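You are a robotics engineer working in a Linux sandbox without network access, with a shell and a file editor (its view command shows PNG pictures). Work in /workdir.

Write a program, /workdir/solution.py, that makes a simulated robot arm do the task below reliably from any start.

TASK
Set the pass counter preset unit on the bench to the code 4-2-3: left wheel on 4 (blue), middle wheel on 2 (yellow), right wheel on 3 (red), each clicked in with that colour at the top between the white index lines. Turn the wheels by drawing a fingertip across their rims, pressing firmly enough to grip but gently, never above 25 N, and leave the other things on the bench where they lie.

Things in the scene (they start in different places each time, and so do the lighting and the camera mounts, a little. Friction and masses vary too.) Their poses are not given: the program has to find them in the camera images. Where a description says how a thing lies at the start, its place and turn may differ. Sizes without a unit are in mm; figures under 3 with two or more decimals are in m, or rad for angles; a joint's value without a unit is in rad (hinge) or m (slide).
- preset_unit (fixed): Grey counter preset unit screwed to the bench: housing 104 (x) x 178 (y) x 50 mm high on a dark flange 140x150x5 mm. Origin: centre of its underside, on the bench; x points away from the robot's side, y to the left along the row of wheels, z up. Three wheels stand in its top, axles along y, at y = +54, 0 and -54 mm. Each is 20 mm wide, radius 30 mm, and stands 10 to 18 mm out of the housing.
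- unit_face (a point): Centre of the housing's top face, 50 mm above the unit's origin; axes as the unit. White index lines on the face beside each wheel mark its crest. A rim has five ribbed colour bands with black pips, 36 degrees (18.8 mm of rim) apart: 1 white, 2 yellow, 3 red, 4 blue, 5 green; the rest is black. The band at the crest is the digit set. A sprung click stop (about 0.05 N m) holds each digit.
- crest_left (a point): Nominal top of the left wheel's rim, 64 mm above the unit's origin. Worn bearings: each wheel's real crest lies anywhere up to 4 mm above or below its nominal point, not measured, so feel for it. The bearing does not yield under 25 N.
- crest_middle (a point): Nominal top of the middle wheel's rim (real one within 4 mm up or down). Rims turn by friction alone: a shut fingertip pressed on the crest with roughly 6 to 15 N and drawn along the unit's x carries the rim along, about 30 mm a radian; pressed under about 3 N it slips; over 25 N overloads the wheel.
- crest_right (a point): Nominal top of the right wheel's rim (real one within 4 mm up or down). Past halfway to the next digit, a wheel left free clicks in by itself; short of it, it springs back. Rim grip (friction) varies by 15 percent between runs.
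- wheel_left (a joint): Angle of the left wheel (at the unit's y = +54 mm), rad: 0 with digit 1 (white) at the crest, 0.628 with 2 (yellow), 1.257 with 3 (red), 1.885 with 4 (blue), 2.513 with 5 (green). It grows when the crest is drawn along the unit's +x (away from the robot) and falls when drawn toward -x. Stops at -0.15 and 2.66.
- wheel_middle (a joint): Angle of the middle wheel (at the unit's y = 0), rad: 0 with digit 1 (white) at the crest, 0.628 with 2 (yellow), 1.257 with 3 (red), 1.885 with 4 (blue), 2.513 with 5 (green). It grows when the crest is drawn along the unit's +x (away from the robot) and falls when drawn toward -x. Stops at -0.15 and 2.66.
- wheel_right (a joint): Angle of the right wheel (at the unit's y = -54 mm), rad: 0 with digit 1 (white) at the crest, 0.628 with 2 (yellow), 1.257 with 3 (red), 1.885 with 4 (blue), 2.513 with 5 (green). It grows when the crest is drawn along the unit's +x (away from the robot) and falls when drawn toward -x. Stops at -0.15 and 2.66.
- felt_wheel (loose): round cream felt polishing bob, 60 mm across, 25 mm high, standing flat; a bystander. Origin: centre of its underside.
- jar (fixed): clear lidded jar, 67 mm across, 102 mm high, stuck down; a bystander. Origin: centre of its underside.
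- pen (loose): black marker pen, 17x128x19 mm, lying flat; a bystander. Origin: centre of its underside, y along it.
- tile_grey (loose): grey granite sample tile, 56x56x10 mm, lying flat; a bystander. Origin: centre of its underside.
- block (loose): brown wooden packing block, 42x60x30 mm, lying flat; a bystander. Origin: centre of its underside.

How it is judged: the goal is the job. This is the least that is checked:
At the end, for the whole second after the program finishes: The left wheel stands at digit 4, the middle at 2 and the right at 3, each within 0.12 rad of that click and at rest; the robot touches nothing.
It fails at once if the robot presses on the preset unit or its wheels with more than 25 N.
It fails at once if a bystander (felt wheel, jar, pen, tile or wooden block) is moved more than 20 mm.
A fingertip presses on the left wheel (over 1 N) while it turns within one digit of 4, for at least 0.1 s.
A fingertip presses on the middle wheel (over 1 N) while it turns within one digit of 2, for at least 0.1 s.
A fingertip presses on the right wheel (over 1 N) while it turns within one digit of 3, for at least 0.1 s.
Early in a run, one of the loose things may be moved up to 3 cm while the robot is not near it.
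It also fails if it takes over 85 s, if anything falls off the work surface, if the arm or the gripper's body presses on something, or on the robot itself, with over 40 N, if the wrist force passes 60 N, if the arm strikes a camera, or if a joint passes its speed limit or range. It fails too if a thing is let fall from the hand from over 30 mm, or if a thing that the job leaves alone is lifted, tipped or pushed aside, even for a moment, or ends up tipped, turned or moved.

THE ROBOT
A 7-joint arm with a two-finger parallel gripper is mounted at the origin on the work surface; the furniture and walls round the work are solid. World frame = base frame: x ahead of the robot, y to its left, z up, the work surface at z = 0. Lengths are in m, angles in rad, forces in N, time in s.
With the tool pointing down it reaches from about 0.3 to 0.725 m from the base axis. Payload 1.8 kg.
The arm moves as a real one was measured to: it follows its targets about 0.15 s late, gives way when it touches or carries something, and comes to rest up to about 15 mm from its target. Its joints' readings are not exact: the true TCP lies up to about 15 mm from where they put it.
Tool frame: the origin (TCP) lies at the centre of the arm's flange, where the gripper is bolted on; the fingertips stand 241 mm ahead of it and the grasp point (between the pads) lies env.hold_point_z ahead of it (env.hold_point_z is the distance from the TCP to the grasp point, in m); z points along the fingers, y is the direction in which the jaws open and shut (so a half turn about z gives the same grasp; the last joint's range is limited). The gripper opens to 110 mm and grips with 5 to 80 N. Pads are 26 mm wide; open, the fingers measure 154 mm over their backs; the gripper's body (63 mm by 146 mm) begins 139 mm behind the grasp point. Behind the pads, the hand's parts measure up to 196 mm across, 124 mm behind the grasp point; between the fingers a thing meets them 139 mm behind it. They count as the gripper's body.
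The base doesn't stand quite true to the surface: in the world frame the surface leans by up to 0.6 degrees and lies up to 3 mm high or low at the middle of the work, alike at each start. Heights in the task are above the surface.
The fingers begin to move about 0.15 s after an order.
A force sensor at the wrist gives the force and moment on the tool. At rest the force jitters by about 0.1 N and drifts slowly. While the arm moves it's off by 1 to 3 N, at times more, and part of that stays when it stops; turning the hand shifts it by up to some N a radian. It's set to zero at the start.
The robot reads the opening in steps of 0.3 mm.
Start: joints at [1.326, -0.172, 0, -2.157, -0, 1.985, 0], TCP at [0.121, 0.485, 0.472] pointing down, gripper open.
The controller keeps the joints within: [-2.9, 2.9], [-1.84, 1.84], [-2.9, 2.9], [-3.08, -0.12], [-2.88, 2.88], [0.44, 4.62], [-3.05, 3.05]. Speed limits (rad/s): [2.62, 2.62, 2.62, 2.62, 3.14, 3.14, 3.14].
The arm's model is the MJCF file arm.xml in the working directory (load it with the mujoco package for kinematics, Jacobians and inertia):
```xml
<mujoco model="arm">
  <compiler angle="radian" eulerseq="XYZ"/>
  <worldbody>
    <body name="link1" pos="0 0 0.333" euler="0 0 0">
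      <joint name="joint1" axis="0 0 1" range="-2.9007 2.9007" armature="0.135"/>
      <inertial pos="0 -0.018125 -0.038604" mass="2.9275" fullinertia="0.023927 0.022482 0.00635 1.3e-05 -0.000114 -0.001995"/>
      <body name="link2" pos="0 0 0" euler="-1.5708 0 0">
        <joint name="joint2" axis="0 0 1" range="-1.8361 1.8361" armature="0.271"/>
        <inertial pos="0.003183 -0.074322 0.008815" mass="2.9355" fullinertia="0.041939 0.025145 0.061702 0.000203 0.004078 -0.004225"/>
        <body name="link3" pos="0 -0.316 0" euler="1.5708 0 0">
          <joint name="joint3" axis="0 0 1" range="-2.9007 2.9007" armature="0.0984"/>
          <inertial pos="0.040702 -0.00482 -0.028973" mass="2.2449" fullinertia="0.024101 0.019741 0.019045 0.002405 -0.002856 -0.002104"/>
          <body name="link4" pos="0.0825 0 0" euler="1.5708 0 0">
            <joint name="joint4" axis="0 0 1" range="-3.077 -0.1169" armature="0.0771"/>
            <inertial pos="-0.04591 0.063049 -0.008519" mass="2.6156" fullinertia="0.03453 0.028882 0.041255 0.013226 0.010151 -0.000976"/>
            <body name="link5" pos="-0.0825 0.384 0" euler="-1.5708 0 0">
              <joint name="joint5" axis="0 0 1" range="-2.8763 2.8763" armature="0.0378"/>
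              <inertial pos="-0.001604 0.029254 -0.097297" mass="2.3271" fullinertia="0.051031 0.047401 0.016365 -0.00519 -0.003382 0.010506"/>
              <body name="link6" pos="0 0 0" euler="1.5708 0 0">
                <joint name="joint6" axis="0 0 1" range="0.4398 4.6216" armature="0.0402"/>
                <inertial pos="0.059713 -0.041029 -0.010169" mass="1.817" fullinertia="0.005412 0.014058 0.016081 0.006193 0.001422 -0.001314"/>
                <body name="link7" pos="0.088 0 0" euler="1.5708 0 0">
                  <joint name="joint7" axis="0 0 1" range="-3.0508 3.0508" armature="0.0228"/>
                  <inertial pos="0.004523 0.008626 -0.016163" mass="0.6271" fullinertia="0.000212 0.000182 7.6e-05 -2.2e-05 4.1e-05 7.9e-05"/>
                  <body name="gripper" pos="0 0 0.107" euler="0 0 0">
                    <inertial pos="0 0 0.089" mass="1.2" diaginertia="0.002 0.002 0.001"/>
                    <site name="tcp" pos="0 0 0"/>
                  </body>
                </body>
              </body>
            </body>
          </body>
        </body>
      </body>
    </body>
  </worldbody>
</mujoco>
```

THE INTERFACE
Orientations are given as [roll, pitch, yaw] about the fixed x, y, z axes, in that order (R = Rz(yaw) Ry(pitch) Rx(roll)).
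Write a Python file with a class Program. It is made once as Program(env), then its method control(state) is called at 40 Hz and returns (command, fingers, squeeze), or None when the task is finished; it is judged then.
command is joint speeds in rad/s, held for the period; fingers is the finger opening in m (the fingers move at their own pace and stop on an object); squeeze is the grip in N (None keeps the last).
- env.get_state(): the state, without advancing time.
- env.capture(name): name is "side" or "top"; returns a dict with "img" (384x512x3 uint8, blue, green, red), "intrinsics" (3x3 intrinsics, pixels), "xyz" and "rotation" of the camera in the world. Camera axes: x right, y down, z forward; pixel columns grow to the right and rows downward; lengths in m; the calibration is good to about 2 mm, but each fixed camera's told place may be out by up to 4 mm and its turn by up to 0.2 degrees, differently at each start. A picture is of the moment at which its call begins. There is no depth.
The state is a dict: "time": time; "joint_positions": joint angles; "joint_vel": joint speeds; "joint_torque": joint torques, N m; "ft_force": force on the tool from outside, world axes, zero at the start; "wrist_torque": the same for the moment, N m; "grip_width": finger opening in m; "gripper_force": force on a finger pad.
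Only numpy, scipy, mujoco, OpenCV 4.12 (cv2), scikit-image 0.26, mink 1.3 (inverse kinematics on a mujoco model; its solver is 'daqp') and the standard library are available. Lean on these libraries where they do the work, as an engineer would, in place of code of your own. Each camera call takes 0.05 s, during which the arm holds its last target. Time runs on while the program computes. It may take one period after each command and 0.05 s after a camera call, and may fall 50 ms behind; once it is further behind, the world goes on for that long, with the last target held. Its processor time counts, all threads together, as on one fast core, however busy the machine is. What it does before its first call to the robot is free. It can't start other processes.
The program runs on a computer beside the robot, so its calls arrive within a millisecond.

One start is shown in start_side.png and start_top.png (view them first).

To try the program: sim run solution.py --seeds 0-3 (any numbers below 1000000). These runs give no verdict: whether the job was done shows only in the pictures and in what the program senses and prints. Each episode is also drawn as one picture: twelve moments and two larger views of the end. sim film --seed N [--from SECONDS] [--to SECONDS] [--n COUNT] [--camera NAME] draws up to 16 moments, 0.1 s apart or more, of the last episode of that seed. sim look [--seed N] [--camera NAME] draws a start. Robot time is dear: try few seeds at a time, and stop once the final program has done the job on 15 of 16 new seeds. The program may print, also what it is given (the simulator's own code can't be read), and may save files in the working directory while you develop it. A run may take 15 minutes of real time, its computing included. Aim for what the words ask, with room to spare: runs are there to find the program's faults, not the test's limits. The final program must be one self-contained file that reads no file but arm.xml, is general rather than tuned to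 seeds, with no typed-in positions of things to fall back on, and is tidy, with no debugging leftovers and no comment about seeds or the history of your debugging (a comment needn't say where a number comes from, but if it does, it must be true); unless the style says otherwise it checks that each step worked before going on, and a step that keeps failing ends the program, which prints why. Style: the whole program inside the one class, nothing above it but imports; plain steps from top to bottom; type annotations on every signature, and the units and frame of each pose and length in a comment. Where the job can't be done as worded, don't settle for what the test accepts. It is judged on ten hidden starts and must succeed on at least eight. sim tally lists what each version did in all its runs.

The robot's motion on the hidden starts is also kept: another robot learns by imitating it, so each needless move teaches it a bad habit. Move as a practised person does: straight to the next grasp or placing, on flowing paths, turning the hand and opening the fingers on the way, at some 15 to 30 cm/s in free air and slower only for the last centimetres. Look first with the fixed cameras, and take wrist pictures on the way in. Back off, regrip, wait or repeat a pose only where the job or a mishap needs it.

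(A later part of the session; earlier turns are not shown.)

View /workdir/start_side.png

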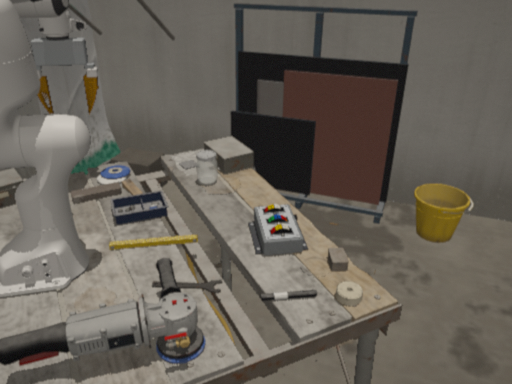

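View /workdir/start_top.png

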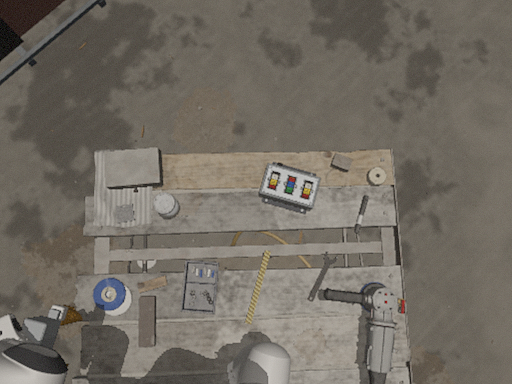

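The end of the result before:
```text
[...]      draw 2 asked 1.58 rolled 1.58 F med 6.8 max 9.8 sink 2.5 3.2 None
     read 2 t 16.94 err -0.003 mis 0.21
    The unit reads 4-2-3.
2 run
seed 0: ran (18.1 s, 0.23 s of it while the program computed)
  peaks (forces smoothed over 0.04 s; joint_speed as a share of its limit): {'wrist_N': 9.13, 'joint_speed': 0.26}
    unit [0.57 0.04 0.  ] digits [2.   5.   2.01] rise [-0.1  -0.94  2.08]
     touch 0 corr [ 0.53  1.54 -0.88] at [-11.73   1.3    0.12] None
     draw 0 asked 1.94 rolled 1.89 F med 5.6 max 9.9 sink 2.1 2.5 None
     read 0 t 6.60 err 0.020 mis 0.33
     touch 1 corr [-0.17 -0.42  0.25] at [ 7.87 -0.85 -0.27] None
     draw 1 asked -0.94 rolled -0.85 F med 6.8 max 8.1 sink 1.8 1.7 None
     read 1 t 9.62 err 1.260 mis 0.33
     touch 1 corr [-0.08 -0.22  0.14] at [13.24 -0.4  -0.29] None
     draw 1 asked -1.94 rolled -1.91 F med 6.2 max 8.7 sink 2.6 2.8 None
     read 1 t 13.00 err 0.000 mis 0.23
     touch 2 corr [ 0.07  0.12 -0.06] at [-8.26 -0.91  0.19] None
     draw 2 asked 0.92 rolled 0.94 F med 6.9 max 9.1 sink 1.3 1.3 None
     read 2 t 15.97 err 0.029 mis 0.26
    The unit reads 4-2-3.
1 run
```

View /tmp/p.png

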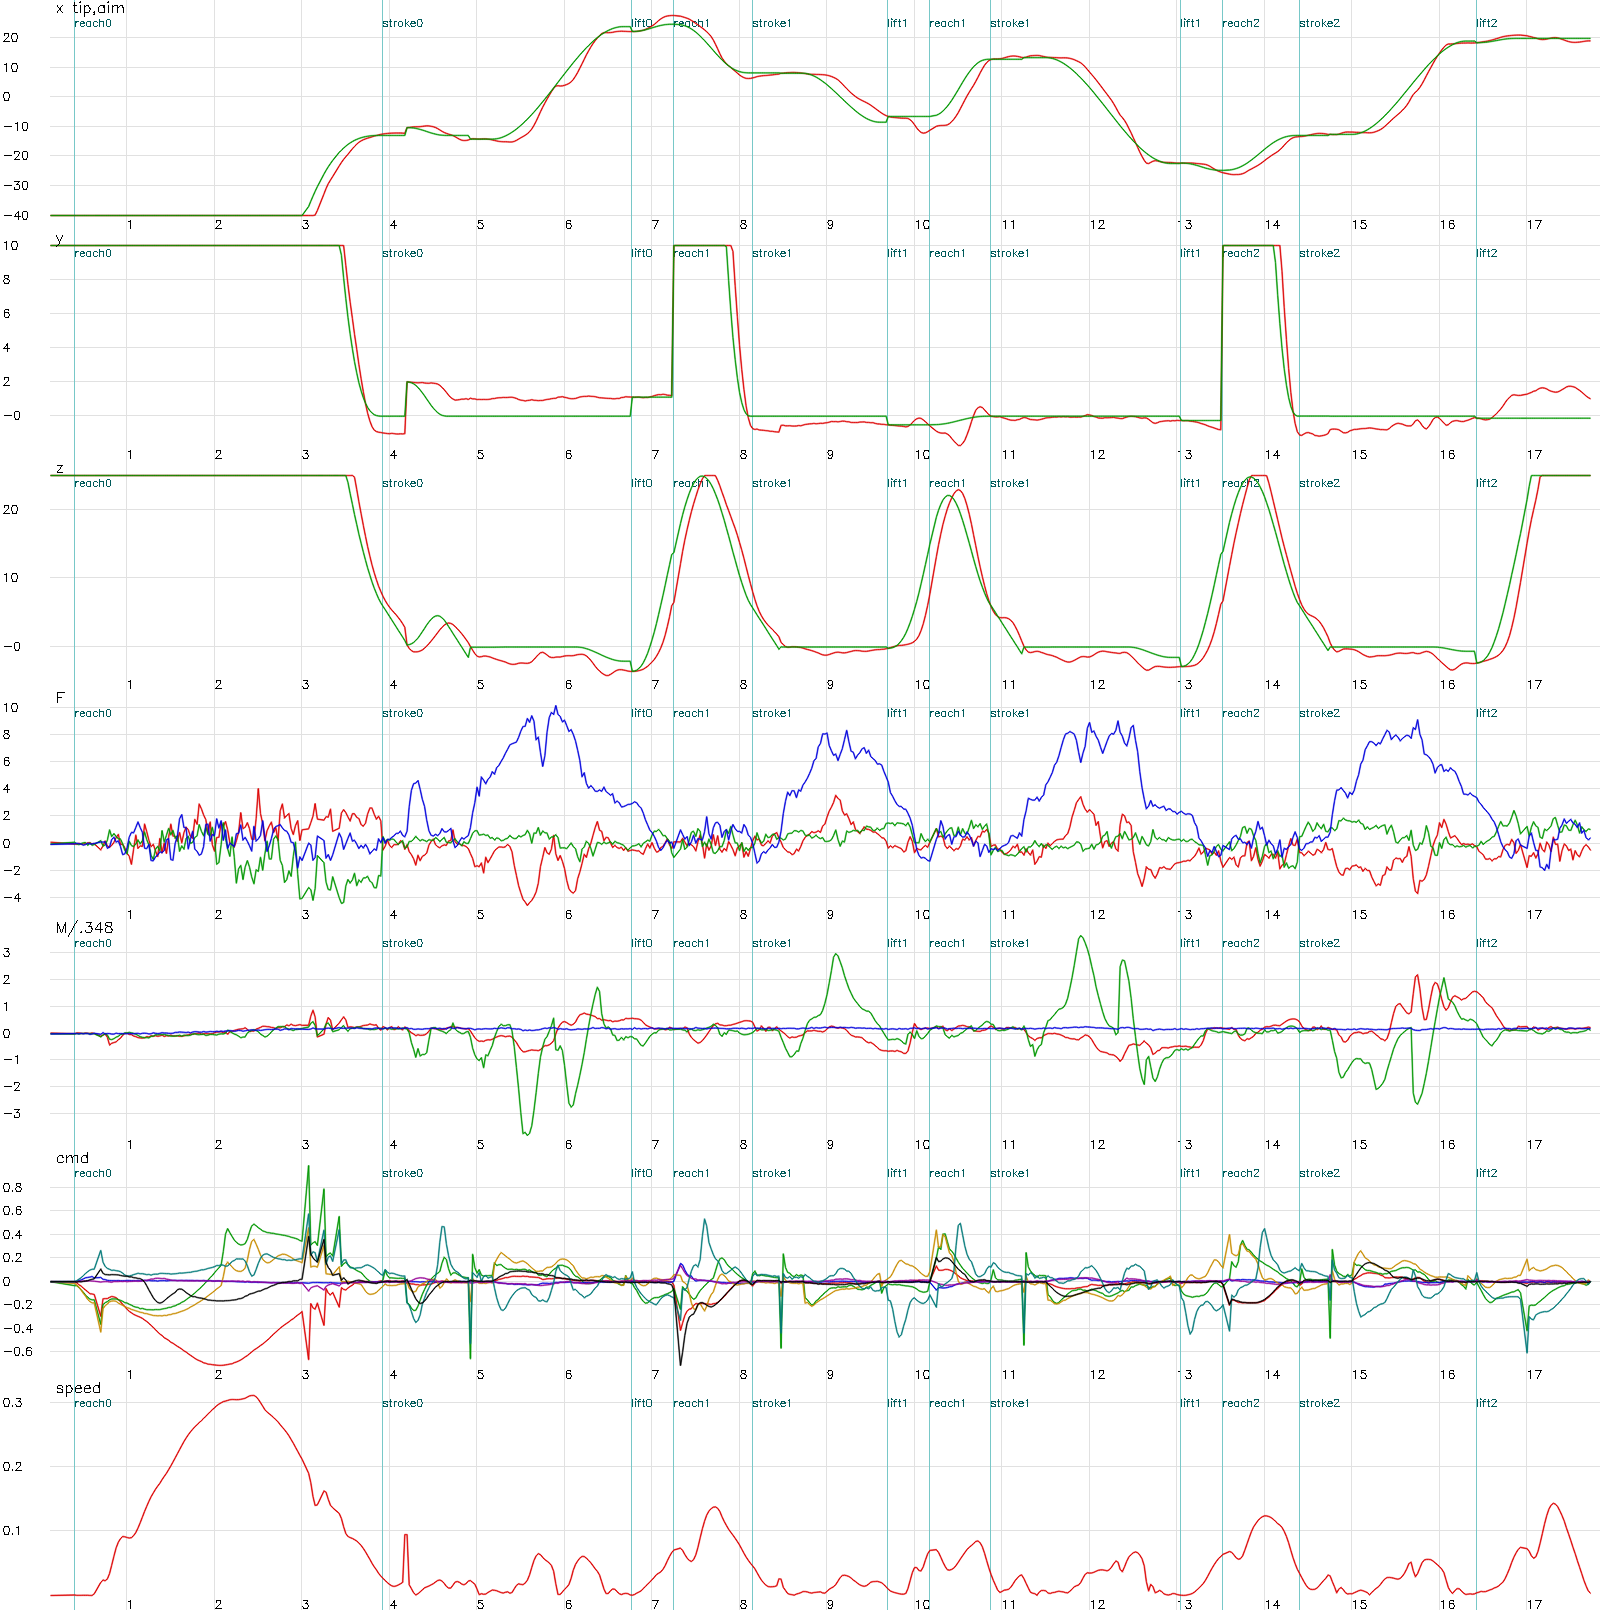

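```bash
cd /workdir && cat -n solution.py | sed -n 1,330p
```

```bash
cd /workdir && cat -n solution.py | sed -n 330,700p
```

```text
     1	from collections import deque
     2	from typing import Any, Callable, Generator, Iterator, Optional
     3	
     4	import cv2
     5	import mujoco
     6	import numpy as np
     7	from scipy.interpolate import BPoly
     8	from scipy.optimize import least_squares
     9	from scipy.spatial.transform import Rotation
    10	
    11	
    12	class Program:
    13	    """Sets the preset unit's three wheels to 4-2-3 by drawing the shut fingertips across their rims.
    14	
    15	    Lengths are in m, angles in rad, forces in N, times in s. "World" is the robot's base frame,
    16	    "unit" the preset unit's frame and "tool" the TCP frame. "The tip" is the middle of the straight
    17	    edge in which the shut fingers end. That edge is kept along the unit's x, where it drives a
    18	    wheel as a rack drives a pinion. "Roll" is how far (rad) the tip has turned a wheel since it
    19	    stood centred over the crest.
    20	    """
    21	
    22	    # The job.
    23	    NAMES = ("left", "middle", "right")
    24	    CODE = (4, 2, 3)
    25	    PITCH = np.pi / 5                   # rad from one digit to the next
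    26	    CLICKED = 0.10                      # rad, the furthest from its click that a set wheel may read
    27	    STROKES = 6                         # strokes allowed on one wheel
    28	    LOOKS = 3                           # pictures allowed for one look
    29	
    30	    # The unit: m, unit frame.
    31	    WHEEL_Y = (0.054, 0.0, -0.054)
    32	    RADIUS = 0.030
    33	    FACE_Z = 0.050
    34	    CREST_Z = 0.064
    35	    PLATE = (0.044, 0.0815)             # half sizes in x and y of the light plate on its face
    36	    SLOT = (0.029, 0.013)               # the same for each wheel's slot
    37	    BAND_HALF_WIDTH = 0.0094
    38	    FELT_HIGHER = 0.0022                # the tip meets a rim this much above where pictures put it
    39	    # Its colours, each as (blue, green, red); the bands run from digit 1 to 5.
    40	    BANDS = ((185, 195, 200), (25, 160, 180), (20, 22, 150), (135, 72, 25), (55, 125, 35))
    41	    BLACK, GREY, LIGHT = (27, 27, 27), (120, 120, 120), (185, 185, 185)
    42	
    43	    # The shut fingers: m, tool frame.
    44	    TIP_Z = 0.241
    45	    EDGE = 0.013                        # half the length of the tip's edge, along x
    46	    SECTIONS = ((0.0, 0.0003), (0.030, 0.0157), (0.085, 0.037))  # behind the tip, half thickness in y
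    47	
    48	    # The arm, which follows its joint targets like a damped spring.
    49	    PERIOD = 0.025                      # s between commands
    50	    DELAY = 0.08                        # s before it begins to answer one
    51	    START = np.array([1.326, -0.172, 0.0, -2.157, 0.0, 1.985, 0.0])         # rad, first joint targets
    52	    JOINT_STIFFNESS = np.array([40.0, 30.0, 50.0, 25.0, 35.0, 25.0, 10.0])  # N m/rad
    53	    JOINT_DAMPING = np.array([4.0, 6.0, 5.0, 5.0, 3.0, 2.0, 1.0])           # N m s/rad
    54	    TCP_STIFFNESS = np.array([750.0, 750.0, 750.0, 15.0, 15.0, 15.0])       # N/m and N m/rad
    55	    TCP_DAMPING = np.array([37.0, 37.0, 37.0, 2.0, 2.0, 2.0])               # N s/m and N m s/rad
    56	    FRICTION = np.array([0.7, 1.1, 0.7, 0.8, 0.7, 0.8, 0.45])               # N m
    57	    GIVE = 0.0008                       # m it gives way per N on the tip
    58	    KP, KI, KD = 0.2, 2.5, 0.05         # gains (1, 1/s, s) on the tip's error
    59	    TOP_SPEED = 1.8                     # rad/s, cap on every joint's command
    60	
    61	    # A stroke.
    62	    LONGEST = 2.2 * PITCH               # rad; beyond it the tip's soft corner digs into the rim
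    63	    FIRM = 0.43                         # rad of roll within which the firm edge, not the corner, bears
    64	    PULL_IN = 0.04                      # rad at the end that is left to the click stop
    65	    GAP = 0.006                         # m off the rim at which feeling for it begins
    66	    FEEL_SPEED = 0.02                   # m/s
    67	    DRAW_SPEED = 0.035                  # m/s along the rim, between speeding up and slowing down
    68	    CENTRED = 0.002                     # m, the furthest from the rim's middle that it may start
    69	    CLICK_FORCE = 1.8                   # N along the rim, the most a click stop holds back
    70	    TOUCH, PRESS, OVERLOAD = 2.0, 8.0, 16.0     # N: resting on the rim, gripping it, letting go
    71	    UP = np.array([0.0, 0.0, 1.0])      # world
    72	
    73	    def __init__(self, env: Any) -> None:
    74	        self.env = env
    75	        self.model = mujoco.MjModel.from_xml_path("arm.xml")
    76	        self.data = mujoco.MjData(self.model)
    77	        # What brings the arm's readings into line with the cameras: seven joint offsets (rad)
    78	        # and a shift (m, world), with their covariance. The servo takes new values on gradually.
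    79	        self.offsets, self.offsets_in_use = np.zeros(10), np.zeros(10)
    80	        self.offsets_covariance = np.diag([0.009 ** 2] * 7 + [0.003 ** 2] * 3)
    81	        self.shifts = {"top": np.zeros(2), "side": np.zeros(2)}    # pixels, added to projections
    82	        self.tare = np.zeros(3)         # N, world: the force sensor's reading with nothing touched
    83	        # Where the tip is meant to be: x, y, z (m) and the hand's yaw (rad), world; and its rate.
    84	        tip, tool, _ = self._kinematics(self.START, self.offsets)
    85	        self.aim, self.aim_rate = np.append(tip, np.arctan2(tool[1, 0], tool[0, 0])), np.zeros(4)
    86	        self.trail: deque = deque(maxlen=6)     # the last aims, with their times
    87	        self.target = self.START.copy()         # rad, the joint targets the arm holds
    88	        self.course = self.START.copy()         # rad, the same without the lead
    89	        self.lead = np.zeros(7)                 # rad
    90	        self.drag = np.zeros(7)                 # -1 to 1, the way each joint last turned
    91	        self.steps = self._job()
    92	
    93	    def control(self, state: dict) -> Optional[tuple]:
    94	        self.now = state["time"]
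    95	        self.joints, self.joint_speeds = state["joint_positions"], state["joint_vel"]
    96	        self.force = state["ft_force"] - self.tare          # N, world
    97	        self.touching = state["gripper_force"] > 0.15
    98	        self.shut = state["grip_width"] < 0.002
    99	        self.offsets_in_use += 0.12 * (self.offsets - self.offsets_in_use)
   100	        self.tip, self.tool, self.jacobian = self._kinematics(self.joints, self.offsets_in_use)
   101	        speeds = next(self.steps, None)
   102	        return None if speeds is None else (speeds, 0.0, 40.0)
   103	
   104	    # ------------------------------------------------------------------ the job
   105	
   106	    def _job(self) -> Iterator[np.ndarray]:
   107	        """The whole job, as one joint-speed command (rad/s) after another."""
   108	        # 1. Find the unit and read its wheels, while the fingers shut.
   109	        for _ in range(self.LOOKS):
   110	            self.scene = {camera: self._picture(camera) for camera in ("top", "side")}
   111	            yield np.zeros(7)
   112	            found = self._find_unit(self.scene["top"], self.scene["side"])
   113	            yield np.zeros(7)
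   114	            if found:
   115	                break
   116	        else:
   117	            print("Stopped: the preset unit cannot be made out in the pictures.")
   118	            return
   119	
   120	        # 2. Set the wheels from left to right. On the way to the first, both cameras sight the
   121	        #    fingertips, at these shares of the way.
   122	        self.sightings = [(0.05, "top"), (0.73, "side"), (0.78, "side"), (0.83, "side")]
   123	        try:
   124	            for wheel in range(3):
   125	                yield from self._set_wheel(wheel)
   126	            print("The unit reads " + "-".join(str(digit) for digit in self.CODE) + ".")
   127	        except RuntimeError as reason:
   128	            print(f"Stopped: {reason}.")
   129	
   130	        # 3. Raise the hand clear of the unit.
   131	        yield from self._glide(self.aim[:3] + 0.06 * self.UP, np.zeros(3), 0.8)
   132	
   133	    def _set_wheel(self, wheel: int) -> Iterator[np.ndarray]:
   134	        """Strokes one wheel until the side camera shows it clicked in at its digit."""
   135	        goal = (self.CODE[wheel] - 1) * self.PITCH          # rad
   136	        strokes, mishap = 0, None
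   137	        while abs(goal - self.angles[wheel]) > self.CLICKED:
   138	            if strokes == self.STROKES:
   139	                raise RuntimeError(f"the {self.NAMES[wheel]} wheel reads {self.angles[wheel] / self.PITCH + 1:.1f}"
   140	                                   f" after {strokes} strokes" + (f" ({mishap})" if mishap else ""))
   141	            strokes += 1
   142	            turn = self._next_turn(self.angles[wheel], goal)
   143	            roll = -np.clip(turn / 2, -self.FIRM, self.FIRM)    # rad
   144	            yield from self._reach(wheel, roll)
   145	            mishap = yield from self._feel(wheel, roll)
   146	            if mishap is None and abs(self._off_middle(wheel)) > self.CENTRED:
   147	                mishap = yield from self._centre(wheel, roll)
   148	            if mishap is None:
   149	                mishap = yield from self._draw(wheel, turn)
   150	            if mishap is not None:
   151	                print(f"On the {self.NAMES[wheel]} wheel, {mishap}.")
   152	            yield from self._lift(wheel)
   153	            yield from self._check(wheel)
   154	
   155	    def _next_turn(self, angle: float, goal: float) -> float:
   156	        """How far (rad) the next stroke turns a wheel: to the goal, or to a click about halfway."""
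   157	        way = np.sign(goal - angle)
   158	        if abs(goal - angle) > self.LONGEST:
   159	            goal = round((angle + goal) / 2 / self.PITCH - 0.15 * way) * self.PITCH
   160	        return float(goal - angle - way * min(self.PULL_IN, abs(goal - angle) / 4))
   161	
   162	    def _reach(self, wheel: int, roll: float) -> Iterator[np.ndarray]:
   163	        """Brings the tip to just off the rim at `roll`, and zeroes the force sensor on the way."""
   164	        point, normal, _ = self._on_rim(wheel, roll)
   165	        point = point + self.GAP * normal                   # m, world
   166	        distance = np.linalg.norm(point - self.aim[:3])     # m
   167	        duration, start, sighted = 0.62 + distance / 0.2, self.now, False
   168	        forces: deque = deque(maxlen=8)
   169	        for speeds in self._glide(point, -self.FEEL_SPEED * normal, duration, arch=0.17 * distance):
   170	            yield speeds
   171	            forces.append(self.force)
   172	            share = (self.now - start) / duration
   173	            if self.touching and share > 0.5:
   174	                break
   175	            if self.sightings and self.shut and share > self.sightings[0][0]:
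   176	                _, camera = self.sightings.pop(0)
   177	                sighted |= self._sight_tip(camera) and camera == "side"
   178	                if not self.sightings and not sighted:
   179	                    raise RuntimeError("the side camera cannot make out the fingertips")
   180	        self.sightings.clear()
   181	        drift = np.median(forces, axis=0)                   # N, world
   182	        self.tare, self.force = self.tare + drift, self.force - drift
   183	
   184	    def _feel(self, wheel: int, roll: float) -> Generator[np.ndarray, None, Optional[str]]:
   185	        """Lowers the tip until it meets the rim at `roll`. Returns what went wrong, if anything."""
   186	        point, normal, _ = self._on_rim(wheel, roll)        # m, world
   187	        rate = np.append(-self.FEEL_SPEED * normal, 0.0)    # m/s, world
   188	        while not self.touching and self.force @ normal < 3 * self.TOUCH:
   189	            if (self.aim[:3] - point) @ normal < -0.012:
   190	                return "the tip found no rim"
   191	            yield self._servo(self.aim + rate * self.PERIOD, rate)
   192	        # The height of the touch tells what the side camera cannot: where the tip is along its line of sight.
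   193	        tip, _, jacobian = self._kinematics(self.joints, self.offsets)      # m, world
   194	        point, normal, _ = self._on_rim(wheel, self._roll_at(wheel, tip))
   195	        height = (tip - point) @ normal                     # m
   196	        if abs(height) > 0.009:
   197	            return "the tip met something other than the rim"
   198	        self._correct(normal[None] @ self._tip_slopes(jacobian), np.array([-height]), 0.0007)
   199	        self.offsets_in_use = self.offsets.copy()
   200	        self.tip, self.tool, self.jacobian = self._kinematics(self.joints, self.offsets)
   201	        return None
   202	
   203	    def _centre(self, wheel: int, roll: float) -> Generator[np.ndarray, None, Optional[str]]:
   204	        """Shifts the touching tip to the middle of the rim. Returns what went wrong, if anything."""
   205	        point, normal, _ = self._on_rim(wheel, roll)        # m, world
   206	        self._restart_from_tip()
   207	        yield from self._glide(point + 0.003 * normal, -self.FEEL_SPEED * normal, 0.5)
   208	        return (yield from self._feel(wheel, roll))
   209	
   210	    def _draw(self, wheel: int, turn: float) -> Generator[np.ndarray, None, Optional[str]]:
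   211	        """Presses on the rim, draws it through `turn` (rad) and eases off. Returns what went wrong, if anything."""
   212	        duration = 0.4 + abs(turn) * self.RADIUS / self.DRAW_SPEED
   213	        turns = BPoly([[0], [0], [turn], [turn]], [0, duration])            # rad, eased in and out
   214	        first_roll, landed = self._roll_at(wheel, self.tip), self._off_middle(wheel)
   215	        start = self.now + 0.25
   216	        self.trail.clear()
   217	        while (time := self.now - start) < duration + 0.1:
   218	            # How far (m, along the unit's y) the tip has slid, or is about to under a sideways force.
   219	            slide = self._off_middle(wheel) - landed + self.GIVE * (self.force @ self.axes[:, 1])
   220	            if abs(slide) > 0.007:
   221	                # A tip slides off only if it stood near that edge of the rim.
   222	                self._correct(self.axes[None, :, 1] @ self._tip_slopes(self.jacobian),
   223	                              np.array([0.006 * np.sign(slide) - landed]), 0.001)
   224	                return "the tip slid off the side of the rim"
   225	            if np.linalg.norm(self.force) > self.OVERLOAD:
   226	                return "the force rose too high"
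   227	            # The grip eases while the last click pulls the wheel in, and as the soft corner takes over.
   228	            grip = np.interp(time, [-0.25, 0.0, duration - 0.3, duration + 0.1], [0, 1, 1, 0])
   229	            time = np.clip(time, 0, duration)
   230	            turned = float(turns(time))
   231	            grip = min(grip, np.interp((first_roll + turned) * np.sign(turn), [0.35, 0.7], [1, 0.2]))
   232	            press = self.TOUCH + grip * (self.PRESS - self.TOUCH)
   233	            pull = self.CLICK_FORCE * np.sin(2 * np.pi * (self.angles[wheel] + turned) / self.PITCH)
   234	            point, normal, tangent = self._on_rim(wheel, first_roll + turned)
   235	            velocity = tangent * self.RADIUS * turns(time, 1)               # m/s, world
   236	            yield self._servo(np.append(point, self.pose[2]), np.append(velocity, 0.0), normal, press, pull)
   237	        return None
   238	
   239	    def _lift(self, wheel: int) -> Iterator[np.ndarray]:
   240	        """Takes the tip off the rim, square to it, and leaves it rising."""
   241	        _, normal, _ = self._on_rim(wheel, self._roll_at(wheel, self.tip))
   242	        point = self.tip + 0.008 * normal                   # m, world
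   243	        point[2] = max(point[2], self.crests[wheel][2] + 0.015)
   244	        self._restart_from_tip()
   245	        yield from self._glide(point, 0.06 * self.UP, 0.5)
   246	
   247	    def _check(self, wheel: int) -> Iterator[np.ndarray]:
   248	        """Reads the wheel in passing; if the picture is unclear, rises further and looks again."""
   249	        for _ in range(self.LOOKS):
   250	            angle = self._read_wheel(self._picture("side"), wheel)
   251	            if angle is not None:
   252	                self.angles[wheel] = angle
   253	                return
   254	            yield from self._glide(self.aim[:3] + 0.02 * self.UP, 0.03 * self.UP, 0.4)
   255	        raise RuntimeError(f"the {self.NAMES[wheel]} wheel cannot be read")
   256	
   257	    # ------------------------------------------------------------------ the tip on a rim
   258	
   259	    def _on_rim(self, wheel: int, roll: float) -> tuple[np.ndarray, np.ndarray, np.ndarray]:
   260	        """The tip's position (m) at `roll`, with the rim's normal and tangent there, all in the world.
   261	
   262	        The edge first rolls over the crest; past its end, its corner rides down with the rim.
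   263	        """
   264	        flat = np.clip(roll * self.RADIUS, -self.EDGE, self.EDGE)           # m along the edge
   265	        slope = roll - flat / self.RADIUS                                   # rad from the crest
   266	        ahead = self.axes[:, 0]
   267	        normal = np.sin(slope) * ahead + np.cos(slope) * self.UP
   268	        tangent = np.cos(slope) * ahead - np.sin(slope) * self.UP
   269	        return self.crests[wheel] + flat * ahead + self.RADIUS * (normal - self.UP), normal, tangent
   270	
   271	    def _roll_at(self, wheel: int, tip: np.ndarray) -> float:
   272	        """The roll (rad) that belongs to a tip position (m, world) on or near the rim."""
   273	        x = (tip - self.crests[wheel]) @ self.axes[:, 0]                    # m, unit frame
   274	        flat = np.clip(x, -self.EDGE, self.EDGE)
   275	        return float(flat / self.RADIUS + np.arcsin(np.clip((x - flat) / self.RADIUS, -0.8, 0.8)))
   276	
   277	    def _off_middle(self, wheel: int) -> float:
   278	        """How far (m, along the unit's y) the tip stands from the middle of the rim."""
   279	        return float((self.tip - self.crests[wheel]) @ self.axes[:, 1])
   280	
   281	    # ------------------------------------------------------------------ moving the arm
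   282	
   283	    def _restart_from_tip(self) -> None:
   284	        """Lets the next motion begin at rest, from where the tip really is."""
   285	        self.aim, self.aim_rate = np.append(self.tip, self.aim[3]), np.zeros(4)
   286	        self.trail.clear()
   287	
   288	    def _glide(self, point: np.ndarray, velocity: np.ndarray, duration: float,
   289	               arch: float = 0.0) -> Iterator[np.ndarray]:
   290	        """Flows on from the present motion to pass `point` (m, world) at `velocity` (m/s, world).
   291	
   292	        The hand turns into line with the unit on the way. `arch` (m) raises the later part of the path.
   293	        """
   294	        end, end_rate = np.append(point, self.pose[2]), np.append(velocity, 0.0)
   295	        path = BPoly.from_derivatives(
   296	            [0, duration], [[self.aim, self.aim_rate, np.zeros(4)], [end, end_rate, np.zeros(4)]])
   297	        path.c[3, 0, 2] += arch
   298	        start = self.now - self.PERIOD
   299	        while (time := self.now - start) < duration:
   300	            yield self._servo(path(time), path(time, 1))
   301	
   302	    def _servo(self, aim: np.ndarray, aim_rate: np.ndarray, normal: Optional[np.ndarray] = None,
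   303	               press: float = 0.0, pull: float = 0.0) -> np.ndarray:
   304	        """Joint speeds (rad/s) that carry the tip, fingers down, along with `aim` (as self.aim).
   305	
   306	        Given a rim's `normal` (world), the tip holds `press` (N) against it, follows only along
   307	        the rim, and is braced to `pull` (N) that way.
   308	        """
   309	        elapsed = self.now - self.trail[-1][0] if self.trail else self.PERIOD
   310	        aim_change = np.clip((aim_rate - self.aim_rate) / elapsed, -1.0, 1.0)
   311	        self.aim, self.aim_rate = aim, aim_rate
   312	
   313	        # The arm answers late, so it is held to what was asked of it one delay ago.
   314	        self.trail.append(np.r_[self.now, aim, aim_rate, press])
   315	        times, *columns = np.array(self.trail).T
   316	        due = np.array([np.interp(self.now - self.DELAY, times, column) for column in columns])
   317	        miss = due[:3] - self.tip                           # m, world
   318	        push = np.zeros(3)                                  # N, world, beyond the first touch
   319	        if normal is not None:
   320	            tangent = np.cross(self.axes[:, 1], normal)
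   321	            miss = tangent * (miss @ tangent) + normal * (self.force @ normal - due[8]) * self.GIVE
   322	            push = (self.TOUCH - press) * normal + pull * tangent
   323	        down = Rotation.from_euler("xyz", [np.pi, 0.0, due[3]]).as_matrix()
   324	        twist = Rotation.from_matrix(down @ self.tool.T).as_rotvec()        # rad, world
   325	
   326	        # Into joint space. A seventh row keeps joint 3 at zero, so the elbow stays up.
   327	        inverse = np.linalg.inv(np.vstack([self.jacobian, np.eye(7)[2]]))
   328	        error = inverse @ np.r_[miss, twist, -self.joints[2]]
   329	        rate, due_rate, change = (inverse[:, [0, 1, 2, 5]] @ each for each in (aim_rate, due[4:8], aim_change))
   330	        self.course += (rate + self.KI * error) * elapsed
```

```text
   330	        self.course += (rate + self.KI * error) * elapsed
   331	        self.drag += (np.sign(rate) - self.drag) * np.minimum(np.abs(rate) * elapsed / 0.002, 0.5)
   332	        lead = self._stretch(rate, change, push) + self.KP * error + self.KD * (due_rate - self.joint_speeds)
   333	        self.lead += 0.6 * (lead - self.lead)
   334	        speeds = np.clip((self.course + self.lead - self.target) / self.PERIOD, -self.TOP_SPEED, self.TOP_SPEED)
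   335	        self.target += speeds * self.PERIOD
   336	        return speeds
   337	
   338	    def _stretch(self, rate: np.ndarray, change: np.ndarray, push: np.ndarray) -> np.ndarray:
   339	        """How far (rad) the targets must lead the joints for a motion (rad/s, rad/s^2) and a push (N, world)."""
   340	        self._kinematics(self.joints, self.offsets_in_use)
   341	        inertia, at_tcp = np.zeros((7, 7)), np.zeros((6, 7))
   342	        mujoco.mj_makeM(self.model, self.data)
   343	        mujoco.mj_fullM(self.model, self.data, inertia)
   344	        mujoco.mj_jacSite(self.model, self.data, at_tcp[:3], at_tcp[3:], self.model.site("tcp").id)
   345	        stiffness = np.diag(self.JOINT_STIFFNESS) + at_tcp.T * self.TCP_STIFFNESS @ at_tcp
   346	        damping = np.diag(self.JOINT_DAMPING) + at_tcp.T * self.TCP_DAMPING @ at_tcp
   347	        torque = inertia @ change + damping @ rate + self.FRICTION * self.drag + self.jacobian[:3].T @ push
   348	        return np.linalg.solve(stiffness, torque)
   349	
   350	    # ------------------------------------------------------------------ where the tip really is
   351	
   352	    def _kinematics(self, joints: np.ndarray, offsets: np.ndarray) -> tuple[np.ndarray, np.ndarray, np.ndarray]:
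   353	        """The tip's position (m), the tool's rotation and the tip's 6x7 Jacobian, all in the world."""
   354	        self.data.qpos[:] = joints + offsets[:7]
   355	        mujoco.mj_kinematics(self.model, self.data)
   356	        mujoco.mj_comPos(self.model, self.data)
   357	        tcp = self.data.site("tcp")
   358	        tool = tcp.xmat.reshape(3, 3).copy()
   359	        tip = tcp.xpos + self.TIP_Z * tool[:, 2]
   360	        jacobian = np.zeros((6, 7))
   361	        mujoco.mj_jac(self.model, self.data, jacobian[:3], jacobian[3:], tip, self.model.body("gripper").id)
   362	        return tip + offsets[7:], tool, jacobian
   363	
   364	    def _tip_slopes(self, jacobian: np.ndarray) -> np.ndarray:
   365	        """How the tip's position (m, world) changes with each of the ten offsets."""
   366	        return np.hstack([jacobian[:3], np.eye(3)])
   367	
   368	    def _correct(self, slopes: np.ndarray, surprise: np.ndarray, noise: float) -> None:
   369	        """Kalman update of the offsets by a measurement that came out `surprise` above the prediction."""
   370	        spread = slopes @ self.offsets_covariance @ slopes.T + noise ** 2 * np.eye(len(surprise))
   371	        gain = self.offsets_covariance @ slopes.T @ np.linalg.inv(spread)
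   372	        self.offsets = self.offsets + gain @ surprise
   373	        self.offsets_covariance = self.offsets_covariance - gain @ slopes @ self.offsets_covariance
   374	
   375	    def _sight_tip(self, camera: str) -> bool:
   376	        """Corrects the offsets by where a new picture shows the tip. False if it doesn't show."""
   377	        view = self._picture(camera)
   378	        tip, _, jacobian = self._kinematics(view["joints"], self.offsets)   # m, world
   379	        centre, corners = self._project(view, tip), self._finger_corners(view)
   380	        # Sizes in pixels. From above, only the last of the fingers shows past the hand.
   381	        radius, noise = (11, 0.6) if camera == "top" else (20, 0.4)
   382	        search = 10
   383	        box = np.r_[centre.astype(int) - radius, 2 * radius + 1, 2 * radius + 1]
   384	        from_tip = np.hypot(*np.mgrid[-radius:radius + 1, -radius:radius + 1])
   385	
   386	        # How orange each pixel is: its red beyond what the tint of the scene behind it accounts for.
   387	        wide = box + [-search, -search, 2 * search, 2 * search]
   388	        colours, behind = self._crop(view, wide), cv2.blur(self._crop(self.scene[camera], wide), (3, 3)) + 1
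   389	        orange = colours[..., 2] - np.clip(behind[..., 2] / behind[..., 0], 0.9, 1.5) * colours[..., 0]
   390	        strongest = np.percentile(orange, 98)
   391	        if strongest < 15:
   392	            return False
   393	        level = np.median(orange[orange > strongest / 2])
   394	
   395	        # Match the fingers to the pixel, then fit the place and the width of their last part.
   396	        painting = self._paint_fingers(corners, box)
   397	        rough = self._match(np.clip(orange / level, -0.3, 1), painting, from_tip <= radius, cv2.TM_SQDIFF)
   398	        orange = orange[rough[1]:rough[1] + box[3], rough[0]:rough[0] + box[2]]
   399	        # Their faces are lit unequally, so each pixel is held against the inside of the fingers near it.
   400	        inside = (painting > 0.93).astype(np.float32)
   401	        total, weight = (cv2.GaussianBlur(layer, (0, 0), 1.2) for layer in (orange * inside, inside))
   402	        nearby = np.maximum((total + 1e-4 * level) / (weight + 1e-4), 1.0)
   403	        seen = np.clip(orange / nearby, -0.3, 1.1)
   404	        mask = (from_tip <= 10) & (cv2.dilate(painting, np.ones((5, 5))) > 0.3)
   405	        outward = np.sign(corners - centre) * [camera == "side", 0]
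   406	
   407	        def residual(values: np.ndarray) -> np.ndarray:
   408	            return (seen - self._paint_fingers(corners + values[:2] + values[2] * outward, box))[mask]
   409	
   410	        fine, misfit = self._fit(residual, np.zeros(3), np.full(3, 0.3))
   411	        if misfit > 0.35:
   412	            return False
   413	        slopes = (self._project(view, tip + 1e-4 * self._tip_slopes(jacobian).T) - centre).T / 1e-4
   414	        self._correct(slopes, rough - search + fine[:2], noise)
   415	        return True
   416	
   417	    def _finger_corners(self, view: dict) -> np.ndarray:
   418	        """The pixels of `view` at which the corners of the shut fingers should lie."""
   419	        tip, tool, _ = self._kinematics(view["joints"], self.offsets)       # m, world
   420	        corners = np.array([(x * self.EDGE, y * half, -back)                # m from the tip, tool axes
   421	                            for back, half in self.SECTIONS for x in (-1, 1) for y in (-1, 1)])
   422	        return self._project(view, tip + corners @ tool.T)
   423	
   424	    def _paint_fingers(self, corners: np.ndarray, box: np.ndarray) -> np.ndarray:
   425	        """The share of each pixel of `box` that is covered by fingers with these corner pixels."""
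   426	        outline = cv2.convexHull(corners.astype(np.float32))[:, 0]
   427	        return self._paint([(outline, (255, 255, 255))], box, (0, 0, 0))[..., 0] / 255
   428	
   429	    # ------------------------------------------------------------------ seeing the unit
   430	
   431	    def _find_unit(self, top: dict, side: dict) -> bool:
   432	        """Fits a painting of the unit to both pictures. False if it doesn't look like them."""
   433	        self.pose = self._search_unit(top)                  # x, y (m) and yaw (rad), world
   434	        self.angles = np.zeros(3)                           # rad, as the wheels' joints
   435	        self.rises = np.zeros(3)                            # m, each crest above its nominal point
   436	        face = np.vstack([self._rectangle(0.049, 0.086), self._wheel_hull(0), self._wheel_hull(2)])  # m, unit
   437	        if self._fit_from_top(top, face) > 0.7 or self._fit_from_side(side, face) > 0.7:
   438	            return False
   439	        self.axes = Rotation.from_euler("z", self.pose[2]).as_matrix()      # the unit's, in the world
   440	        heights = self.CREST_Z + self.rises + self.FELT_HIGHER              # m, unit frame
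   441	        self.crests = self._to_world(np.column_stack([np.zeros(3), self.WHEEL_Y, heights]), self.pose)  # m, world
   442	        return True
   443	
   444	    def _search_unit(self, top: dict) -> np.ndarray:
   445	        """Rough pose (x, y in m, yaw in rad, world) of a light plate with three coloured slots."""
   446	        cell = 0.004                                        # m
   447	        grid = np.stack(np.meshgrid(np.arange(0.2, 0.85, cell), np.arange(-0.5, 0.5, cell), [0.055],
   448	                                    indexing="ij"), -1)[:, :, 0]            # m, world: what the arm can reach
   449	        plan = cv2.remap(top["img"], self._project(top, grid).astype(np.float32), None, cv2.INTER_LINEAR)
   450	        features = np.dstack([plan.min(axis=2), np.ptp(plan, axis=2)])      # whiteness and colourfulness
   451	        ahead, left = np.mgrid[-12:13, -20:21] * cell                       # m from the unit, world axes
   452	        found = []
   453	        for yaw in np.radians(np.arange(-60, 61, 4)):
   454	            x = ahead * np.cos(yaw) + left * np.sin(yaw)                    # m, unit frame
   455	            y = left * np.cos(yaw) - ahead * np.sin(yaw)
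   456	            pattern = np.full((*x.shape, 2), (130, 15), np.float32)
   457	            pattern[(abs(x) < self.PLATE[0]) & (abs(y) < self.PLATE[1])] = 185, 5
   458	            pattern[(abs(x) < self.SLOT[0]) & (abs(y[..., None] - self.WHEEL_Y).min(-1) < self.SLOT[1])] = 50, 70
   459	            _, score, _, (column, row) = cv2.minMaxLoc(cv2.matchTemplate(features, pattern, cv2.TM_CCOEFF_NORMED))
   460	            found.append((score, *grid[row + 12, column + 20, :2], yaw))
   461	        return np.array(max(found)[1:])
   462	
   463	    def _fit_from_top(self, top: dict, face: np.ndarray) -> float:
   464	        """Refines the pose and reads the wheels within `face` (m, unit frame). Returns the misfit."""
   465	        halves = np.arange(9) * self.PITCH / 2              # rad
   466	        for wheel in range(3):
   467	            box, mask = self._window(top, self._wheel_hull(wheel))
   468	            paintings = [self._paint_unit(top, box, self.pose, self.rises, np.full(3, angle)) for angle in halves]
   469	            self.angles[wheel] = halves[np.argmin(((self._crop(top, box) - paintings)[:, mask] ** 2).sum(axis=(1, 2)))]
   470	        box, mask = self._window(top, face)
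   471	        seen = self._standardised(self._crop(top, box)[mask])
   472	
   473	        def residual(values: np.ndarray) -> np.ndarray:
   474	            return seen - self._standardised(self._paint_unit(top, box, values[:3], self.rises, values[3:])[mask])
   475	
   476	        fit, misfit = self._fit(residual, np.r_[self.pose, self.angles],
   477	                                np.array([0.001, 0.001, 0.015, 0.04, 0.04, 0.04]))
   478	        self.pose, self.angles = fit[:3], fit[3:]
   479	        return misfit
   480	
   481	    def _fit_from_side(self, side: dict, face: np.ndarray) -> float:
   482	        """Finds the crests' heights, and the shift that makes this camera agree with the top one.
   483	
   484	        Looks within `face` (m, unit frame) and returns the misfit.
   485	        """
   486	        search = 9                                          # pixels
   487	        box, mask = self._window(side, face)
   488	        rough = side["shift"] - search + self._match(
   489	            self._crop(side, box + [-search, -search, 2 * search, 2 * search]),
   490	            self._paint_unit(side, box, self.pose, self.rises, self.angles), mask, cv2.TM_CCOEFF_NORMED)
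   491	        box, mask = self._window({**side, "shift": rough}, face)
   492	        seen = self._standardised(self._crop(side, box)[mask])
   493	
   494	        def residual(values: np.ndarray) -> np.ndarray:
   495	            view = {**side, "shift": values[:2]}
   496	            return seen - self._standardised(self._paint_unit(view, box, self.pose, values[2:], self.angles)[mask])
   497	
   498	        fit, misfit = self._fit(residual, np.r_[rough, self.rises], np.array([0.3, 0.3, 0.001, 0.001, 0.001]))
   499	        self.shifts["side"], self.rises = fit[:2], fit[2:]
   500	        return misfit
   501	
   502	    def _read_wheel(self, side: dict, wheel: int) -> Optional[float]:
   503	        """The wheel's angle (rad), or None if unclear. It goes by hue, since the arm shades the unit."""
   504	        box, mask = self._window(side, self._wheel_hull(wheel))
   505	        clear = mask & (self._paint_fingers(self._finger_corners(side), box) < 0.05)
   506	        if clear.sum() < mask.sum() / 2:
   507	            return None
   508	        seen = self._hues(self._crop(side, box)[clear])
   509	
   510	        def residual(angle: np.ndarray) -> np.ndarray:
   511	            angles = np.where(np.arange(3) == wheel, angle, self.angles)
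   512	            return seen - self._hues(self._paint_unit(side, box, self.pose, self.rises, angles)[clear])
   513	
   514	        halves = np.arange(9)[:, None] * self.PITCH / 2     # rad
   515	        rough = halves[np.argmin([np.sum(residual(angle) ** 2) for angle in halves])]
   516	        fit, misfit = self._fit(residual, rough, np.array([0.04]))
   517	        return float(fit[0]) if misfit < 0.7 else None
   518	
   519	    def _paint_unit(self, view: dict, box: np.ndarray, pose: np.ndarray, rises: np.ndarray,
   520	                    angles: np.ndarray) -> np.ndarray:
   521	        """How the unit's face and wheels would look in the pixel `box` of `view`."""
   522	        eye = Rotation.from_euler("z", -pose[2]).apply(view["xyz"] - [*pose[:2], 0])    # m, unit frame
   523	        facing = np.arctan2(eye[0], eye[2] - self.FACE_Z)                   # rad from the crest
   524	        shapes = [(self._rectangle(*self.PLATE), self.LIGHT)]               # m, unit frame; far to near
   525	        shapes += [(self._rectangle(*self.SLOT) + [0, y, 0], self.BLACK) for y in self.WHEEL_Y]
   526	        for y, rise, angle in zip(self.WHEEL_Y, rises, angles):
   527	            # The rim stands out of the housing up to `out` (rad) from the crest, and shows from `low` to `high`.
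   528	            out = np.arccos(np.clip(1 - (self.CREST_Z + rise - self.FACE_Z) / self.RADIUS, -1, 1))
   529	            low, high = max(-out, facing - np.pi / 2), min(out, facing + np.pi / 2)
   530	            near = self.BAND_HALF_WIDTH * np.sign(eye[1] - y)               # m, toward the camera
   531	            shapes.append((self._arc(-out, out, y + near, rise), self.BLACK))
   532	            bands = [(angle - (k + 0.5) * self.PITCH, angle - (k - 0.5) * self.PITCH, colour)
   533	                     for k, colour in enumerate(self.BANDS)]
   534	            for begin, end, colour in [(low, high, self.BLACK)] + bands:
   535	                begin, end = max(begin, low), min(end, high)
   536	                if begin < end:
   537	                    edge = self._arc(begin, end, y + near, rise)
   538	                    shapes.append((np.vstack([edge, edge[::-1] - [0, 2 * near, 0]]), colour))
   539	        return self._paint([(self._project(view, self._to_world(corners, pose)), colour)
   540	                            for corners, colour in shapes], box, self.GREY)
   541	
   542	    def _rectangle(self, half_x: float, half_y: float) -> np.ndarray:
   543	        """Corners (m, unit frame) of a rectangle in the middle of the unit's face."""
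   544	        return np.array([[1, 1, 1], [1, -1, 1], [-1, -1, 1], [-1, 1, 1]]) * [half_x, half_y, self.FACE_Z]
   545	
   546	    def _arc(self, begin: float, end: float, y: float, rise: float) -> np.ndarray:
   547	        """Points (m, unit frame) along a rim at `y`, raised by `rise`, between two angles (rad) from the crest."""
   548	        slopes = np.linspace(begin, end, 7)
   549	        return np.column_stack([self.RADIUS * np.sin(slopes), np.full(7, y),
   550	                                self.CREST_Z + rise + self.RADIUS * (np.cos(slopes) - 1)])
   551	
   552	    def _wheel_hull(self, wheel: int) -> np.ndarray:
   553	        """Points (m, unit frame) that enclose one wheel and its slot."""
   554	        y = self.WHEEL_Y[wheel]
   555	        return np.vstack([self._rectangle(*self.SLOT) + [0, y, 0]]
   556	                         + [self._arc(-0.8, 0.8, y + flank, self.rises[wheel]) for flank in (-0.01, 0.01)])
   557	
   558	    def _to_world(self, points: np.ndarray, pose: np.ndarray) -> np.ndarray:
   559	        """Takes points (m) from the frame of a unit at `pose` (as self.pose) into the world."""
   560	        cos, sin = np.cos(pose[2]), np.sin(pose[2])
   561	        return points @ [[cos, sin, 0], [-sin, cos, 0], [0, 0, 1]] + [pose[0], pose[1], 0]
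   562	
   563	    # ------------------------------------------------------------------ picture tools
   564	
   565	    def _picture(self, camera: str) -> dict:
   566	        """A picture with its calibration and the joint readings (rad) of the same moment."""
   567	        joints = self.env.get_state()["joint_positions"]
   568	        view = self.env.capture(camera)
   569	        return {**view, "img": view["img"].astype(np.float32), "joints": joints, "shift": self.shifts[camera],
   570	                "axes": Rotation.from_euler("xyz", view["rotation"]).as_matrix()}
   571	
   572	    def _project(self, view: dict, points: np.ndarray) -> np.ndarray:
   573	        """The pixels (column, row) of points (m, world)."""
   574	        rays = (points - view["xyz"]) @ view["axes"] @ view["intrinsics"].T
   575	        return rays[..., :2] / rays[..., 2:] + view["shift"]
   576	
   577	    def _window(self, view: dict, points: np.ndarray) -> tuple[np.ndarray, np.ndarray]:
   578	        """The pixel box (column, row, width, height) round points (m, unit frame), and their hull's mask."""
   579	        pixels = self._project(view, self._to_world(points, self.pose))
   580	        box = np.array(cv2.boundingRect(pixels.astype(np.float32))) + [-2, -2, 4, 4]
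   581	        mask = np.zeros((box[3], box[2]), np.uint8)
   582	        cv2.fillConvexPoly(mask, cv2.convexHull(np.round(pixels - box[:2]).astype(np.int32)), 1)
   583	        return box, mask > 0
   584	
   585	    def _crop(self, view: dict, box: np.ndarray) -> np.ndarray:
   586	        """The pixels in `box`, with the picture's border repeated where the box overhangs it."""
   587	        return cv2.getRectSubPix(view["img"], box[2:].tolist(), (box[:2] + (box[2:] - 1) / 2).tolist())
   588	
   589	    def _paint(self, shapes: list, box: np.ndarray, ground: tuple) -> np.ndarray:
   590	        """Paints (pixel outline, colour) shapes into `box`, to a quarter pixel, with the lens's blur."""
   591	        canvas = np.full((4 * box[3], 4 * box[2], 3), ground, np.uint8)
   592	        for outline, colour in shapes:
   593	            cv2.fillPoly(canvas, [np.round(64 * (outline - box[:2] + 0.375)).astype(np.int32)], colour, shift=4)
   594	        small = cv2.resize(canvas, None, fx=0.25, fy=0.25, interpolation=cv2.INTER_AREA)
   595	        return cv2.GaussianBlur(small.astype(np.float32), (5, 5), 0.7)
   596	
   597	    def _match(self, image: np.ndarray, pattern: np.ndarray, mask: np.ndarray, method: int) -> np.ndarray:
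   598	        """The pixel (column, row) of `image` at which the corner of `pattern` fits best."""
   599	        _, _, lowest, highest = cv2.minMaxLoc(cv2.matchTemplate(image, pattern, method, mask=mask.astype(np.float32)))
   600	        return np.array(lowest if method == cv2.TM_SQDIFF else highest)
   601	
   602	    def _standardised(self, colours: np.ndarray) -> np.ndarray:
   603	        """Colours freed of the light's overall strength and tint, as one vector."""
   604	        centred = colours - colours.mean(axis=0)
   605	        return centred.ravel() / (centred.std() + 1e-6)
   606	
   607	    def _hues(self, colours: np.ndarray) -> np.ndarray:
   608	        """Colours freed of each pixel's own brightness, as one vector."""
   609	        brightness = colours.mean(axis=1, keepdims=True)
   610	        hues = (colours - brightness) / (brightness + 0.4 * brightness.mean() + 1e-6)
   611	        return hues.ravel() / (hues.std() + 1e-6)
   612	
   613	    def _fit(self, residual: Callable[[np.ndarray], np.ndarray], guess: np.ndarray,
   614	             steps: np.ndarray) -> tuple[np.ndarray, float]:
   615	        """Least squares from `guess`, and the rms left. `steps` are wide enough to see past a painting's grain."""
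   616	
   617	        def moved(move: np.ndarray) -> np.ndarray:
   618	            return residual(guess + move * steps).astype(float)
   619	
   620	        def slopes(move: np.ndarray) -> np.ndarray:
   621	            return np.array([moved(move + step) - moved(move - step) for step in np.eye(len(move))]).T / 2
   622	
   623	        result = least_squares(moved, np.zeros(len(guess)), slopes, ftol=2e-3, max_nfev=8)
   624	        return guess + result.x * steps, float(np.sqrt(np.mean(result.fun ** 2)))
```

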